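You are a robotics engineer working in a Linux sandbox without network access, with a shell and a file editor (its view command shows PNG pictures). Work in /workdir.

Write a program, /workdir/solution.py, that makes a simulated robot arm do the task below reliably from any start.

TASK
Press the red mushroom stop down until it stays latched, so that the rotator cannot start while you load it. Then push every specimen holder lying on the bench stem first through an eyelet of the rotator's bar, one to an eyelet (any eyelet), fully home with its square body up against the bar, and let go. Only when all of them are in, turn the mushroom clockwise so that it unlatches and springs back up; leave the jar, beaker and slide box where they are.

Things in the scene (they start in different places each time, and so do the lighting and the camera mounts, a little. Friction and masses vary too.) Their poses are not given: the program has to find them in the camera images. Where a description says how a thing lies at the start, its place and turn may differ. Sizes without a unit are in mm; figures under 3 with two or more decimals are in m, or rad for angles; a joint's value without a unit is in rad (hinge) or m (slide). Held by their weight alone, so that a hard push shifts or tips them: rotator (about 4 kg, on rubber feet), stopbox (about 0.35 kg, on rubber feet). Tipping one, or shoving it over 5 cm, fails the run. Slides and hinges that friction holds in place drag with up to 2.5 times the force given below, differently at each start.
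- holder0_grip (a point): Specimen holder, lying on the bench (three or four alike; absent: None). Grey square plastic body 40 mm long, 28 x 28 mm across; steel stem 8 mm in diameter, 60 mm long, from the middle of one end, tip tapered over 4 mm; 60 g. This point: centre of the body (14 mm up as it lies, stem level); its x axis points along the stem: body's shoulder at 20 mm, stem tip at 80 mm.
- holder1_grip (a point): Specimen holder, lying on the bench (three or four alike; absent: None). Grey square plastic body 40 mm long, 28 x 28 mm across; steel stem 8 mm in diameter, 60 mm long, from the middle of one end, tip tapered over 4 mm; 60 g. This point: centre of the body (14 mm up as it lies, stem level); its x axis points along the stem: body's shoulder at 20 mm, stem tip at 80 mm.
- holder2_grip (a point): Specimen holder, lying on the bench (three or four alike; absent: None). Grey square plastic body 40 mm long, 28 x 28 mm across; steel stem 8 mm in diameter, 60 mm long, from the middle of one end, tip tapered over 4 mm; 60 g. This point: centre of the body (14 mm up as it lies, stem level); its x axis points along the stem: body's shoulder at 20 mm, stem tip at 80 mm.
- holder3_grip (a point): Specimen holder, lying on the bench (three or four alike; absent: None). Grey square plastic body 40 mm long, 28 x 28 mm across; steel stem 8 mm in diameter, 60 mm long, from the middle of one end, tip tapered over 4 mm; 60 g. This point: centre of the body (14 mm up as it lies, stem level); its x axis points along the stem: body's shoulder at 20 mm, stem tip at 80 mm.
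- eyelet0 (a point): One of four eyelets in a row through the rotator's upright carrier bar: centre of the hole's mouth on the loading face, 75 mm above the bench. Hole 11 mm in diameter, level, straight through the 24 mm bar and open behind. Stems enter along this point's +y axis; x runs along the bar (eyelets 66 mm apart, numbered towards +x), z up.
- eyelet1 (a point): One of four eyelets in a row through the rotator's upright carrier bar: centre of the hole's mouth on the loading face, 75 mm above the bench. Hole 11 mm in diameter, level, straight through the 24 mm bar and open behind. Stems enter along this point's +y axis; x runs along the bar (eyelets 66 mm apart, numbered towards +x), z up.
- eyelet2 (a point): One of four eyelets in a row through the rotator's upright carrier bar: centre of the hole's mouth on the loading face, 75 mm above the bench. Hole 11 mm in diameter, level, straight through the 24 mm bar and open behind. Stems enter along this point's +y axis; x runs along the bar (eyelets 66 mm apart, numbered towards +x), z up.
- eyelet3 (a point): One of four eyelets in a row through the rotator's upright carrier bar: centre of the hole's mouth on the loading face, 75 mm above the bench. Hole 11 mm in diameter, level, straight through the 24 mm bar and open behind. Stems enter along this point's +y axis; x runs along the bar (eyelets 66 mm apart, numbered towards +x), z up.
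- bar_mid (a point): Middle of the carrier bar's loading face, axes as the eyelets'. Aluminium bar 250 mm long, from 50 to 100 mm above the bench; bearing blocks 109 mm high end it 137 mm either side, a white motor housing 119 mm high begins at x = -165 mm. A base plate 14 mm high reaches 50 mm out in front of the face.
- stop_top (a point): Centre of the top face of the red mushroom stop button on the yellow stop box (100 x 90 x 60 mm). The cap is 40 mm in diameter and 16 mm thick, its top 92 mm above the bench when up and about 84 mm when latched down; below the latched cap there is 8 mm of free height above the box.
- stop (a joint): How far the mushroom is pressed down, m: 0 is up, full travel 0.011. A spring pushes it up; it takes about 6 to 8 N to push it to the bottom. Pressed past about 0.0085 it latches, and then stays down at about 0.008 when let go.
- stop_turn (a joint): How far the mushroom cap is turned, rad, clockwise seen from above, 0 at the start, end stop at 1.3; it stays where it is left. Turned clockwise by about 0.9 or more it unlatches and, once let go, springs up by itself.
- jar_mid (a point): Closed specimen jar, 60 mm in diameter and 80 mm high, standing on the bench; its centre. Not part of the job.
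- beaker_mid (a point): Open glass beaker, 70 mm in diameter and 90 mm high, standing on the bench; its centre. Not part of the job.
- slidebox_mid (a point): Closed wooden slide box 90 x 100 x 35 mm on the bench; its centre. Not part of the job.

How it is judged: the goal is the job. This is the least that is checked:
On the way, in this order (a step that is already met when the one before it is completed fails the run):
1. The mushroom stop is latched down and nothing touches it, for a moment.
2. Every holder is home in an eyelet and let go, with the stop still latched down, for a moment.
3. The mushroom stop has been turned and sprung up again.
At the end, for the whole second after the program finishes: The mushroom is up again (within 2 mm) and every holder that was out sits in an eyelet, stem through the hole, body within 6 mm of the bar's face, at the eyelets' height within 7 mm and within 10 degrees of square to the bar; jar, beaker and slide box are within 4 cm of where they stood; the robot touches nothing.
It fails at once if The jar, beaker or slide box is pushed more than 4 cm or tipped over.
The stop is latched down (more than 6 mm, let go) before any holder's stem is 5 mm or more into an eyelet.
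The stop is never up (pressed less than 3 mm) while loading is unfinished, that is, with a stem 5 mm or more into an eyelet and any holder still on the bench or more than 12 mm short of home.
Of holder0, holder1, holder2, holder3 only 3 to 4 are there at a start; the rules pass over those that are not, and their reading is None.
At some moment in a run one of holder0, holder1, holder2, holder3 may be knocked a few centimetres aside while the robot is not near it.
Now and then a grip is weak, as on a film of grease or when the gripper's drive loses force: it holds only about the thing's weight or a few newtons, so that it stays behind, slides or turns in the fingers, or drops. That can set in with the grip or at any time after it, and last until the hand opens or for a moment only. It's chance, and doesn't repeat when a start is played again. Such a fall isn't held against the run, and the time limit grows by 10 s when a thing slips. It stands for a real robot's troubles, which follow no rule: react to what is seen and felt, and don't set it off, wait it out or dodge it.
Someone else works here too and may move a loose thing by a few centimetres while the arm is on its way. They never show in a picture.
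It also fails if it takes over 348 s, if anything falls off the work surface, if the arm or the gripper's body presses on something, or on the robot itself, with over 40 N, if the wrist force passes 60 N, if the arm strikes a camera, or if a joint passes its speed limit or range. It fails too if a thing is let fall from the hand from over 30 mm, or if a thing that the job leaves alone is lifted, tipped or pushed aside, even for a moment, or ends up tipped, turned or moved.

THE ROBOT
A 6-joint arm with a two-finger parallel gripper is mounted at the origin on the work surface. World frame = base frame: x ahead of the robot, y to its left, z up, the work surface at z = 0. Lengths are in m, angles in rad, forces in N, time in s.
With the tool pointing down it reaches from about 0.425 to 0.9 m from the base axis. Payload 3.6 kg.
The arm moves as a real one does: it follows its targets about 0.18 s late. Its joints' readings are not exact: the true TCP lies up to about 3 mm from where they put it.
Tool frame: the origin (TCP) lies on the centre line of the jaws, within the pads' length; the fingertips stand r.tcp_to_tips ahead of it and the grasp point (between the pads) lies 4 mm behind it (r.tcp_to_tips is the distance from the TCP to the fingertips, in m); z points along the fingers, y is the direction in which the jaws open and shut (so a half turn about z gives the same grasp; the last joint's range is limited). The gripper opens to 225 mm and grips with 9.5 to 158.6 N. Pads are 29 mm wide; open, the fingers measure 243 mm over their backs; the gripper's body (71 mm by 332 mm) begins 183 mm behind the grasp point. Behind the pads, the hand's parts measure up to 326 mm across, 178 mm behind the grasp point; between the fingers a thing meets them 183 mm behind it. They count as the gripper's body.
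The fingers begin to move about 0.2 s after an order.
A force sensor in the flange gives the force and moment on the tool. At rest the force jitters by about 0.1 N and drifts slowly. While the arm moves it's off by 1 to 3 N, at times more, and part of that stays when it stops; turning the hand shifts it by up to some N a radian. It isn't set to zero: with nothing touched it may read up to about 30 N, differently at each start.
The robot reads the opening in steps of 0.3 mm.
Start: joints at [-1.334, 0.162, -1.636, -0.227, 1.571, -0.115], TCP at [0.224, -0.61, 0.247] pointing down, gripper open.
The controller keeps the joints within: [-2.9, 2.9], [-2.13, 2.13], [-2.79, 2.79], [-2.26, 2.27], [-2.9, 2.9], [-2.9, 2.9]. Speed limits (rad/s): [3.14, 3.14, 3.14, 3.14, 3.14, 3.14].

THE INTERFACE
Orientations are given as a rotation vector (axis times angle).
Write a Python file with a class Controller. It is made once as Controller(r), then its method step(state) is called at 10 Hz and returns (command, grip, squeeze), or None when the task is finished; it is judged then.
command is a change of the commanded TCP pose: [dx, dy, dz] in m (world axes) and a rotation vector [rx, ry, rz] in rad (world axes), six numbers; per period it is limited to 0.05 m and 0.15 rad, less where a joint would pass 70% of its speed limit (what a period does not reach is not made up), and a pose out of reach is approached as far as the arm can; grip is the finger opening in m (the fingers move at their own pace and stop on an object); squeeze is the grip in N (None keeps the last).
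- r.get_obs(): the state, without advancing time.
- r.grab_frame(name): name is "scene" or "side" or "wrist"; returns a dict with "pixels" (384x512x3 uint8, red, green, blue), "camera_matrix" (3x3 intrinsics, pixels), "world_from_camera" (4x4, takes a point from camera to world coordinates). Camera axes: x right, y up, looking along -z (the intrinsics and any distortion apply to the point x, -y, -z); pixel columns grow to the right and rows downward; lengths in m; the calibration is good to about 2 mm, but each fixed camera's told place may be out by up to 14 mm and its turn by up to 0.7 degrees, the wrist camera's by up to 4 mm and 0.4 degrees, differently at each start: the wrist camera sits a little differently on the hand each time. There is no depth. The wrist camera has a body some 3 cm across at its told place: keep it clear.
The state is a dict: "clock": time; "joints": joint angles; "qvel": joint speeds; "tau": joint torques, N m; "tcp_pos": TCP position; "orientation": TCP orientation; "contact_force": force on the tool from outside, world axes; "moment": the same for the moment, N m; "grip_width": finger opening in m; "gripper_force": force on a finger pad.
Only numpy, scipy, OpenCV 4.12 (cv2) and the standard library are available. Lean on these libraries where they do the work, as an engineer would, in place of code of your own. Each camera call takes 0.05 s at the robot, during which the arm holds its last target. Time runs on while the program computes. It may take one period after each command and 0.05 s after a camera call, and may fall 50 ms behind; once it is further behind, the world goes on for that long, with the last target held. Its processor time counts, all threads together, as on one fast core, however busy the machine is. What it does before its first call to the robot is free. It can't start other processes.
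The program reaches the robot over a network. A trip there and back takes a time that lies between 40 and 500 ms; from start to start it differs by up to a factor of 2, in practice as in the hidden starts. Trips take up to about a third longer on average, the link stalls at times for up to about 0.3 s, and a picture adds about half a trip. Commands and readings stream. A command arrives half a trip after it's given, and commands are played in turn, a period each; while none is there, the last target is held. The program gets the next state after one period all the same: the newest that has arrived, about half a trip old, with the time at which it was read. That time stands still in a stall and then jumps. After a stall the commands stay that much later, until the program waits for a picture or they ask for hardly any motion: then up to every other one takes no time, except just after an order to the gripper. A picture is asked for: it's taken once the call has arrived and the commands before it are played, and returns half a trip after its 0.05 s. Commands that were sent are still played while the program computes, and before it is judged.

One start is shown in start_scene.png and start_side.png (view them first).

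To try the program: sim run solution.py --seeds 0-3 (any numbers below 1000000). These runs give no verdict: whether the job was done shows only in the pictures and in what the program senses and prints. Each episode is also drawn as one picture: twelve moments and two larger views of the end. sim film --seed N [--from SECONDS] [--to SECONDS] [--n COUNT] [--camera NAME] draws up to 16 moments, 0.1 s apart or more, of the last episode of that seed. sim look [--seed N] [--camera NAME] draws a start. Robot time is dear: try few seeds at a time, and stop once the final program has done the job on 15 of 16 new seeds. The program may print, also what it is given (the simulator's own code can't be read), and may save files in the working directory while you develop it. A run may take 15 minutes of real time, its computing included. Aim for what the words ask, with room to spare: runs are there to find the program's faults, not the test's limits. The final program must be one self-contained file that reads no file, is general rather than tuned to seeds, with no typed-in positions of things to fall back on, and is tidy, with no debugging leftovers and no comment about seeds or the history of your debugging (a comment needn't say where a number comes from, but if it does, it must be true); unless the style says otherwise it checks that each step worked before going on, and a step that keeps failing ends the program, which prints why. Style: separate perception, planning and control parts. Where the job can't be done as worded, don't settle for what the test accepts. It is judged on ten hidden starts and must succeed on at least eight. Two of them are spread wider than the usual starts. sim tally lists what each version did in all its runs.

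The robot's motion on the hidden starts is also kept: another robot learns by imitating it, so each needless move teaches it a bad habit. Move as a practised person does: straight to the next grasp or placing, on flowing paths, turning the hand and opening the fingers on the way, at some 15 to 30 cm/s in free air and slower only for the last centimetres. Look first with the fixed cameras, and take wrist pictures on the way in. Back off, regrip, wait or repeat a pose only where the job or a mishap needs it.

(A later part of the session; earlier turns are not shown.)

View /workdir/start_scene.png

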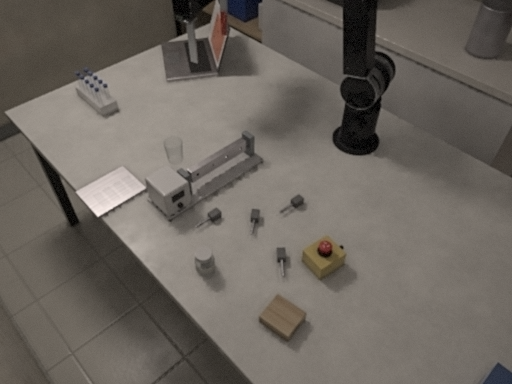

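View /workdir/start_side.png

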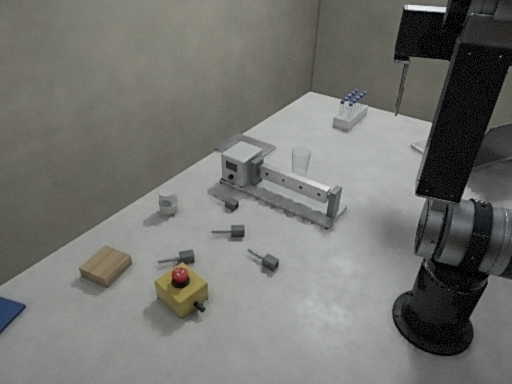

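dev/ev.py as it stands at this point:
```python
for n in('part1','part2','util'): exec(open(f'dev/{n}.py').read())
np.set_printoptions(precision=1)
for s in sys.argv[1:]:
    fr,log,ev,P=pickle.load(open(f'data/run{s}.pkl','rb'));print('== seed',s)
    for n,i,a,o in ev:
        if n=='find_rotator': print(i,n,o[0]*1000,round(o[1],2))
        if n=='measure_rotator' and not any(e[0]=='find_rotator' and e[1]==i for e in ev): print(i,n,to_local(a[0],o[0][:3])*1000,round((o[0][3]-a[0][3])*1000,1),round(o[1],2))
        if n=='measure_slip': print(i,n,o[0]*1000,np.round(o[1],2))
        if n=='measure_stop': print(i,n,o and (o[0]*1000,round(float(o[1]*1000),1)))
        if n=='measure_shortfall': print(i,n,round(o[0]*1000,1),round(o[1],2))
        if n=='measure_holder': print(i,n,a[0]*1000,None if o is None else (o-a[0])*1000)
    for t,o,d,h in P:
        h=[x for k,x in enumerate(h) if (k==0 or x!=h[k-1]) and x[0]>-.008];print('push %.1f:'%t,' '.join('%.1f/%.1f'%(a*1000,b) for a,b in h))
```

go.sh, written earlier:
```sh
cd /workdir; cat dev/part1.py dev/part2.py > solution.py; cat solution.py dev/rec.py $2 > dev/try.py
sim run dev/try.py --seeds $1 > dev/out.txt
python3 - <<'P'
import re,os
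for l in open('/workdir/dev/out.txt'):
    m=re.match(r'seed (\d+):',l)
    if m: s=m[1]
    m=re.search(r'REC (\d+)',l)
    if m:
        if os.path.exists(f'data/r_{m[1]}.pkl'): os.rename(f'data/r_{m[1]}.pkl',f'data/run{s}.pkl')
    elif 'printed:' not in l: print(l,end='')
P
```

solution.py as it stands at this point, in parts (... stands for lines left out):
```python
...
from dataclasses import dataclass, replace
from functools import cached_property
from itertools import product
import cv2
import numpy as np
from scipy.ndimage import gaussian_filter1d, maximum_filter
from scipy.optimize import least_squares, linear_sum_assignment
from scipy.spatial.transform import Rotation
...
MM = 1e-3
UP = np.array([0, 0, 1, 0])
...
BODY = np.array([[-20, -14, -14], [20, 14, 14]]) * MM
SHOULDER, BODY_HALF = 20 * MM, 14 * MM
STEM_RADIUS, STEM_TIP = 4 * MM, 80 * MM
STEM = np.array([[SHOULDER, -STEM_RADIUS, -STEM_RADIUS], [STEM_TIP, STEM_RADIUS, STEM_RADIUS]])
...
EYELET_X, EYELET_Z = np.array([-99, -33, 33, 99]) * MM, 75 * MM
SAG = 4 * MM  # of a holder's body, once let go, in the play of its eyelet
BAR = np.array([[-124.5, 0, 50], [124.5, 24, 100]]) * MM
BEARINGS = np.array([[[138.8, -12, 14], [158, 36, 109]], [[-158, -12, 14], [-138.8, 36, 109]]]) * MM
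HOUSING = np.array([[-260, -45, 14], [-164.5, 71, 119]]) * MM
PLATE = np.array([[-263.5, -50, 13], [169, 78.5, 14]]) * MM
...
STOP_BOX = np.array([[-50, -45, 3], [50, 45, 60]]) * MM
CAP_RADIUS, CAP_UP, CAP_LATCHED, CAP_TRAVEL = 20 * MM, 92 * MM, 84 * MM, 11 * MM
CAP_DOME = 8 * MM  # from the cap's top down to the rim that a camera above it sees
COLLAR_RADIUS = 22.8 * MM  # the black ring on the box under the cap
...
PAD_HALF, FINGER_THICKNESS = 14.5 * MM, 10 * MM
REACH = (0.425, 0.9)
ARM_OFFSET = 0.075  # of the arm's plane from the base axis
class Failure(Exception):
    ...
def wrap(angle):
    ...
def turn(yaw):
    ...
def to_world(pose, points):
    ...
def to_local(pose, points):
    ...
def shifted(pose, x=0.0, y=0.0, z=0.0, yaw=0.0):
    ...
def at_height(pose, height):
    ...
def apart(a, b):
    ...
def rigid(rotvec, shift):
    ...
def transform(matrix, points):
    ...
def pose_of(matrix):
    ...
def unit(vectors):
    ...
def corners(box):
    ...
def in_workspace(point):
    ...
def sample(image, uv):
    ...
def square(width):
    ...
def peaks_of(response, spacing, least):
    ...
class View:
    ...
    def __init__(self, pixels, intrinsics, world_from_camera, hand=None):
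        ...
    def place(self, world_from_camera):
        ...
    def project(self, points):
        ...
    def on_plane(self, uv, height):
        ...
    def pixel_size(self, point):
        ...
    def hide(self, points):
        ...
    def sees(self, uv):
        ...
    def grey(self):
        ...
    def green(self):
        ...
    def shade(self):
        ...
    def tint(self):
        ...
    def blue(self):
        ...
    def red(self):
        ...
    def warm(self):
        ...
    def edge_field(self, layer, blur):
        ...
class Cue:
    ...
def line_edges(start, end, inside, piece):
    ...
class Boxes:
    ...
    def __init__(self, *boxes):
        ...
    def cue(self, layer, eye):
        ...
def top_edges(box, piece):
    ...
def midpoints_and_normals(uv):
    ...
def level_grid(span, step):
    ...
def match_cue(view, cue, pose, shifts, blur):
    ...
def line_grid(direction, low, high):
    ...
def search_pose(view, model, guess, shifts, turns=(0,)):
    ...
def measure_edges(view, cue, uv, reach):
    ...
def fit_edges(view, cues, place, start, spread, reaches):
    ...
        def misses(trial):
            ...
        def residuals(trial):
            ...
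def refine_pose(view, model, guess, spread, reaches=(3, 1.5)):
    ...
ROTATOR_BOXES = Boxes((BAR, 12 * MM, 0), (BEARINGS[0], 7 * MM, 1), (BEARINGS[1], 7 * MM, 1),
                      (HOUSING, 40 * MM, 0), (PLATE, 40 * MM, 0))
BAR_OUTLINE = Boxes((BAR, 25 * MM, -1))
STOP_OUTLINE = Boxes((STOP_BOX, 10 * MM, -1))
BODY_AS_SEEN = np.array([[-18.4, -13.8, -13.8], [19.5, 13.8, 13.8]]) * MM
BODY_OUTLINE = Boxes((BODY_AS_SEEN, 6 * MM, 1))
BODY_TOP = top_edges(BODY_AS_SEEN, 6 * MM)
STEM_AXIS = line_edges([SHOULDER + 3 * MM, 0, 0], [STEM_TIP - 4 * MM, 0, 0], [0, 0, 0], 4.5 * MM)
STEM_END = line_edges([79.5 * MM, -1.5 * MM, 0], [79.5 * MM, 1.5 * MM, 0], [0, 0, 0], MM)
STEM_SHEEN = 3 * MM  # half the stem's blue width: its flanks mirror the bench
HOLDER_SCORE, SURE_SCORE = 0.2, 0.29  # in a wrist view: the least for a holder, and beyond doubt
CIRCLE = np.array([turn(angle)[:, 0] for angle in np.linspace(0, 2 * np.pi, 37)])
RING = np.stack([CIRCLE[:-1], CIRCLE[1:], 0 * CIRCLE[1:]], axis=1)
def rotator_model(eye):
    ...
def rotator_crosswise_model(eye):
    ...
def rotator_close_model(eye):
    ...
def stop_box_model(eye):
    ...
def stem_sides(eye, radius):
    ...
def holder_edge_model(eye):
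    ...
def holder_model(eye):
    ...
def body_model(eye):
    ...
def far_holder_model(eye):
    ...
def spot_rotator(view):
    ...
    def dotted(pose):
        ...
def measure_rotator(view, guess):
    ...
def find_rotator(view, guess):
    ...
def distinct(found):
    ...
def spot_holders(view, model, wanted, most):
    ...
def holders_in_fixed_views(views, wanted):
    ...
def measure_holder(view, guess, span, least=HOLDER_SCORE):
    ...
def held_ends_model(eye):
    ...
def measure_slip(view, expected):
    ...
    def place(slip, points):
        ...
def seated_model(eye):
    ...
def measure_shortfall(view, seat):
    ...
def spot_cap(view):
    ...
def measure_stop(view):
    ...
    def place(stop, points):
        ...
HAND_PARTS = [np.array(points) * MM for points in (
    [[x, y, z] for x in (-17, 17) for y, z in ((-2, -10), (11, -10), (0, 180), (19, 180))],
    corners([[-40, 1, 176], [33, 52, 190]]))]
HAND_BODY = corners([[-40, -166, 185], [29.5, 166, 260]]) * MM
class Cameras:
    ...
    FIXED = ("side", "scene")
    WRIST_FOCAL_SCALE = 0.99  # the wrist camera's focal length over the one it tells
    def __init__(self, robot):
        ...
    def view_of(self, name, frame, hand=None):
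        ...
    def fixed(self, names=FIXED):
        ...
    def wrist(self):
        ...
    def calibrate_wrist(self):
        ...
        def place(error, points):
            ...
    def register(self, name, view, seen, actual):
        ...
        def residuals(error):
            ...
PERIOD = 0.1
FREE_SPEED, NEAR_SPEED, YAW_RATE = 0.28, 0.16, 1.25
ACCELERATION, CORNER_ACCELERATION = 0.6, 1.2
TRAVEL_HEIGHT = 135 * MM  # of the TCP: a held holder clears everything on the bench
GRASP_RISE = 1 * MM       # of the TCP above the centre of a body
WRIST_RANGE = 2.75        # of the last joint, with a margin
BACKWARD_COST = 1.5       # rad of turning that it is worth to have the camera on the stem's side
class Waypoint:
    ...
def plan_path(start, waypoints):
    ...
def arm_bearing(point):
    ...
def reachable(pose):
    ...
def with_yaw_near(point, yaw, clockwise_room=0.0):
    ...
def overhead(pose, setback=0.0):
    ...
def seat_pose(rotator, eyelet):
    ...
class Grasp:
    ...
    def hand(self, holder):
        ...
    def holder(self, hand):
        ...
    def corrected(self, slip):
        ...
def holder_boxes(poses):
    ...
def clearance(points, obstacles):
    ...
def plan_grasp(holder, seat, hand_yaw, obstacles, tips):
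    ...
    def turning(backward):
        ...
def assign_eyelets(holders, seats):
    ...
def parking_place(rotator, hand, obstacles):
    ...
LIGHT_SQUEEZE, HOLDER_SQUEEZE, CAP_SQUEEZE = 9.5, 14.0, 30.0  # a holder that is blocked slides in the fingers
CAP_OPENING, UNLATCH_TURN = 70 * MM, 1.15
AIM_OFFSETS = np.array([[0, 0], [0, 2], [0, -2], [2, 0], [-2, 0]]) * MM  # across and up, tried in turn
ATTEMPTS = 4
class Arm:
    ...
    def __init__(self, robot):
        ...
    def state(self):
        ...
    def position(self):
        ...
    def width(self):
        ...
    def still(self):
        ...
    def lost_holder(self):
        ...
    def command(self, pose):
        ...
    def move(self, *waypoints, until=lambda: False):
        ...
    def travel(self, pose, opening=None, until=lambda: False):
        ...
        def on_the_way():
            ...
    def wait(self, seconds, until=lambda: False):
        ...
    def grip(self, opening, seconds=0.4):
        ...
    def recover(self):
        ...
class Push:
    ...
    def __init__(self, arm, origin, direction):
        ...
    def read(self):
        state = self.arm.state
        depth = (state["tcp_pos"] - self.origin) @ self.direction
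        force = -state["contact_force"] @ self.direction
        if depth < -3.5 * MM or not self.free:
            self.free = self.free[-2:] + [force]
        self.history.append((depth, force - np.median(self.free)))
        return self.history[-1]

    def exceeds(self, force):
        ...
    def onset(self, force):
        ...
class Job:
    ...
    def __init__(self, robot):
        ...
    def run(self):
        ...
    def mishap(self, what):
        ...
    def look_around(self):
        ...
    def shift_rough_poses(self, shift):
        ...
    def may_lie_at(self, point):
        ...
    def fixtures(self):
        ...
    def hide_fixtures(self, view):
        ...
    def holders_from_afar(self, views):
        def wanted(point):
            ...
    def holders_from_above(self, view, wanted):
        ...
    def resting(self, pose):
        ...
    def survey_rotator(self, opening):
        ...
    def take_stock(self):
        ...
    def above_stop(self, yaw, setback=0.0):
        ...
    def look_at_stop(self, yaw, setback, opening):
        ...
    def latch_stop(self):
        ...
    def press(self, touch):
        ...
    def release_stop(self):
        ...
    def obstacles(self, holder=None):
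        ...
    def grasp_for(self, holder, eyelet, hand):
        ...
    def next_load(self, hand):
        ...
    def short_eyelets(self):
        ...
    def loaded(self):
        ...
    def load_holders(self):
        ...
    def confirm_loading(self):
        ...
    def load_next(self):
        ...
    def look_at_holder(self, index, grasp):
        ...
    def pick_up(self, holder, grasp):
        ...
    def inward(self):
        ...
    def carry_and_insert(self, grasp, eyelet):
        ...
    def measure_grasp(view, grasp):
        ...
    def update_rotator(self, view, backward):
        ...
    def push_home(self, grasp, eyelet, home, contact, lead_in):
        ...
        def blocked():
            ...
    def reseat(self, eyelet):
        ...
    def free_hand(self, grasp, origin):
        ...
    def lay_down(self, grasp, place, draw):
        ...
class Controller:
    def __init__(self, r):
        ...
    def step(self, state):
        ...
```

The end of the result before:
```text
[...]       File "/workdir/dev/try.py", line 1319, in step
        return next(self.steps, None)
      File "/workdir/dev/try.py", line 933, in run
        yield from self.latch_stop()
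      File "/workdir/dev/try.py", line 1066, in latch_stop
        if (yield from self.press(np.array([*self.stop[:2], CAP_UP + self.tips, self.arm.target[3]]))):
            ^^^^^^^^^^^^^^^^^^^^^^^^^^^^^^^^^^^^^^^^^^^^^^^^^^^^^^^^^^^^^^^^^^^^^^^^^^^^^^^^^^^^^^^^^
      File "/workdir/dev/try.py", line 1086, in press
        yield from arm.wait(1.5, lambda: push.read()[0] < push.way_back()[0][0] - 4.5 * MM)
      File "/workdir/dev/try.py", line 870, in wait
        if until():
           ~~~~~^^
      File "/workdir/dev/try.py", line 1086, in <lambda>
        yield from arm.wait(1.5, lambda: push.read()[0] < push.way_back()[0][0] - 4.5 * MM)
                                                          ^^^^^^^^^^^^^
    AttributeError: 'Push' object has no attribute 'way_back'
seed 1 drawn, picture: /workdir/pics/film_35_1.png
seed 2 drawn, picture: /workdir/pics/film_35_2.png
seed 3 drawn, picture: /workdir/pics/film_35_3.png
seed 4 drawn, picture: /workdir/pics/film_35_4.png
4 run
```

```bash
cd /workdir; python3 - <<'E'
exec(open('dev/ed.py').read())
e=Ed('dev/part2.py')
e.span("        if depth < -3.5 * MM or","class Job",'''        if depth < -4 * MM or not self.free:
            self.free = self.free[-2:] + [force]
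        self.history.append((depth, 0.0 if depth < -4 * MM else force - np.median(self.free)))
        return self.history[-1]

    def exceeds(self, force):
        return self.read()[1] > force

    def onset(self, force):
        """The depth at which the force first rose above a level."""
        first = next(i for i, (_, felt) in enumerate(self.history) if felt > force)
        return (self.history[first - 1][0] + self.history[first][0]) / 2

    def way_back(self):
        """The history from the deepest point on."""
        return self.history[np.argmax([depth for depth, _ in self.history]):]


''')
e.save()
E
wc -l dev/part?.py; grep -E "^\s*(def|class) " solution.py | sort | uniq -d; bash dev/go.sh 1-2;  python3 dev/ev.py 1 2
```

```text
  655 dev/part1.py
  669 dev/part2.py
 1324 total
    def __init__(self, robot):
seed 1: stopped at 95.14 s: the force at the wrist passed 60 N (95.14 s, 1.08 s of it while the program computed)
  peaks (forces smoothed over 0.04 s; joint_speed as a share of its limit): {'wrist_N': 61.91, 'joint_speed': 0.54}; upsets: ['holder2 knocked at 42.0 s']
    54.2 s: the rotator does not look fully loaded
    59.1 s: a holder is not fully home
    76.4 s: the holder has shifted in the fingers
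seed 2: ran (90.87 s, 1.33 s of it while the program computed)
  peaks (forces smoothed over 0.04 s; joint_speed as a share of its limit): {'wrist_N': 20.86, 'joint_speed': 0.36}; upsets: ['stopbox was moved 19 mm at 6.4 s', 'holder3 knocked at 48.3 s']
    29.6 s: the stem did not go in
    31.4 s: the holder has shifted in the fingers
    70.9 s: the rotator does not look fully loaded
    75.0 s: a holder is not fully home
seed 1 drawn, picture: /workdir/pics/film_37_1.png
seed 2 drawn, picture: /workdir/pics/film_37_2.png
2 run
== seed 1
3 find_rotator [  427.1  -240.4    -1.2 -2906.3] 0.7
4 measure_stop (array([ 600.7,  308.5,    0. , 2700.9]), 92.8)
push 6.8: -5.5/0.0 -3.8/0.3 -2.4/-0.0 -1.1/0.4 0.0/0.3 1.4/0.3 2.4/5.8 3.2/6.4 4.4/8.5 5.7/4.5 7.0/4.0 8.1/4.2 9.3/3.7 10.2/4.8 11.3/4.7 12.0/4.8 12.2/4.8 12.2/5.0 12.2/5.0 12.3/5.2 12.8/9.7 12.7/4.6 11.6/3.9
== seed 2
3 find_rotator [ 533.1 -230.    -2.1 2989.8] 0.67
4 measure_stop (array([ 430. ,  365.1,    0. , 2871.8]), 96.0)
5 measure_holder [415.8 263.9  12.9 127.1] [ -2.7  -4.4  -0.  -38.6]
6 measure_slip [-1.9  0.1 -0.1 -6.5 49. ] 1.05
6 measure_rotator [ 0.1  0.1 -0.6] -0.1 0.65
7 measure_holder [494.2  30.3  12.9 658.3] [-6.5 -6.6 -0.   8.4]
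8 measure_slip [ 2.7  0.4 -0.1 -0.1 86.9] 0.96
8 measure_rotator [-0.   0.4  0.9] -0.2 0.68
9 measure_slip [ 2.8  0.4 -0.2  0.5 91.1] 0.96
10 find_rotator [ 532.2 -234.    -1.6 2992.5] 0.66
10 measure_shortfall 44.0 0.08
10 measure_shortfall 2.0 0.06
10 measure_shortfall 2.0 0.46
10 measure_shortfall 45.0 0.1
10 measure_holder [  587.6   -93.1    12.9 -1727.9] [ 0.2 -0.1  0.  27.8]
10 measure_holder [ 584.5 -154.1   12.9 1570.8] None
13 measure_holder [  587.8   -93.2    12.9 -1700.1] [ 1.8  4.9 -0.  -2.4]
14 measure_slip [ 1.4  0.2  0.6 -6.7 27.1] 0.96
14 measure_rotator [0.  0.9 0.2] -0.5 0.62
15 measure_holder [ 563.1  137.4   12.9 -658.3] [-5.1 -3.7  0.  22.8]
16 measure_slip [  0.7   0.3   0.7   2.  -17.3] 1.0
16 measure_rotator [-0.1 -0.7 -0.5] -0.9 0.69
17 measure_holder [419.   93.   12.9 344.2] [ -3.4  -6.5  -0.  -25.5]
18 measure_slip [ 0.4  0.3  0.6  0.2 39.7] 1.0
18 measure_rotator [ 0.1 -1.6 -0.5] 0.7 0.68
19 measure_shortfall 50.0 -0.16
19 measure_shortfall 31.0 0.03
19 measure_shortfall -2.0 0.21
19 measure_shortfall -3.0 0.29
20 measure_shortfall 9.0 0.2
20 measure_shortfall 4.0 0.25
21 find_rotator [ 532.2 -233.8   -2.2 2992.1] 0.72
21 measure_shortfall 6.0 0.46
21 measure_shortfall 2.0 0.66
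21 measure_shortfall 2.0 0.42
21 measure_shortfall 2.0 0.43
24 find_rotator [ 531.9 -233.2   -1.6 2991.7] 0.74
24 measure_shortfall 2.0 0.51
24 measure_shortfall -0.0 0.71
24 measure_shortfall 2.0 0.5
24 measure_shortfall 2.0 0.52
27 measure_shortfall 50.0 -0.17
27 measure_shortfall -0.0 0.03
27 measure_shortfall -2.0 0.21
27 measure_shortfall -3.0 0.29
28 measure_shortfall 3.0 0.24
28 measure_shortfall 4.0 0.23
29 measure_stop (array([ 427.8,  362.6,    0. , 2874.3]), 85.8)
30 measure_stop (array([ 428.5,  362.1,    0. , 2870.8]), 94.0)
push 7.2: -6.0/0.0 -3.9/0.3 -3.0/0.2 -0.9/0.7 0.6/0.3 1.7/4.1 2.6/6.6 3.9/7.1 5.1/5.3 6.0/6.0 7.0/4.6 7.4/4.2 9.1/4.4 9.7/4.5 10.5/4.8 11.2/5.2 11.3/5.0 11.3/4.8 11.5/5.2 12.3/4.8 11.4/3.2 8.8/-0.5 6.1/-0.4
push 16.6: -7.2/0.0 -5.8/0.0 -3.3/-0.1 -1.5/1.0 0.6/1.2 2.5/0.6 4.0/0.8 6.2/1.0 8.1/1.2 11.8/3.0 16.7/1.6 25.5/1.5 26.8/1.5 39.6/1.1 46.0/1.1 52.9/1.0 56.5/1.7 58.7/2.0 59.7/6.6
push 27.9: -7.8/0.0 -5.7/0.0 -4.4/0.0 -1.6/0.3 -0.2/0.4 1.6/8.4 1.7/10.7
push 31.9: -2.0/-1.8 2.1/-1.4 5.2/-1.6 9.5/-1.2 13.1/-1.5 16.1/-1.6 20.2/-1.9 23.4/-1.2 27.4/-0.8 30.3/-0.8 33.8/-1.1 37.0/-1.0 41.0/-1.4 44.8/-1.1 46.5/-0.2 51.5/-1.1 54.9/-0.9 58.4/-0.9 60.4/-1.4 65.0/-0.8 67.1/-1.4 71.7/-0.8 75.0/-1.6 77.5/-1.6 79.5/-1.4 81.3/-1.0
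push 43.4: -7.8/0.0 -5.2/0.0 -3.1/0.5 -1.3/-0.0 0.8/-0.5 2.2/0.4 4.7/0.2 6.1/0.2 8.8/0.9 12.0/1.3 18.7/0.5 26.7/1.4 31.2/1.5 41.0/0.8 48.4/0.8 52.9/1.1 56.8/2.2 58.6/2.0 59.7/2.4 60.1/7.2
push 53.4: -7.5/0.0 -5.5/0.0 -3.5/0.6 -1.4/0.9 0.1/1.0 2.0/0.4 4.0/0.2 6.0/0.6 7.8/1.4 10.3/2.3 15.1/1.9 22.1/1.0 29.3/1.2 38.6/1.2 43.2/0.8 54.9/-0.4 57.8/1.0 58.6/0.6 59.7/5.9
push 64.2: -6.1/0.0 -3.9/0.1 -2.3/0.2 -0.4/0.2 1.6/0.8 3.5/0.1 4.6/0.4 7.0/0.6 8.7/1.6 13.8/1.9 20.5/0.4 29.0/0.2 36.3/0.8 42.3/0.5 50.1/0.3 55.8/-0.4 57.4/-0.3 58.6/0.3 60.1/7.4
push 77.2: 0.1/0.0 0.2/0.8 0.2/0.7 0.2/0.7 0.7/2.1 2.1/3.3 3.2/4.7 4.1/6.1
```

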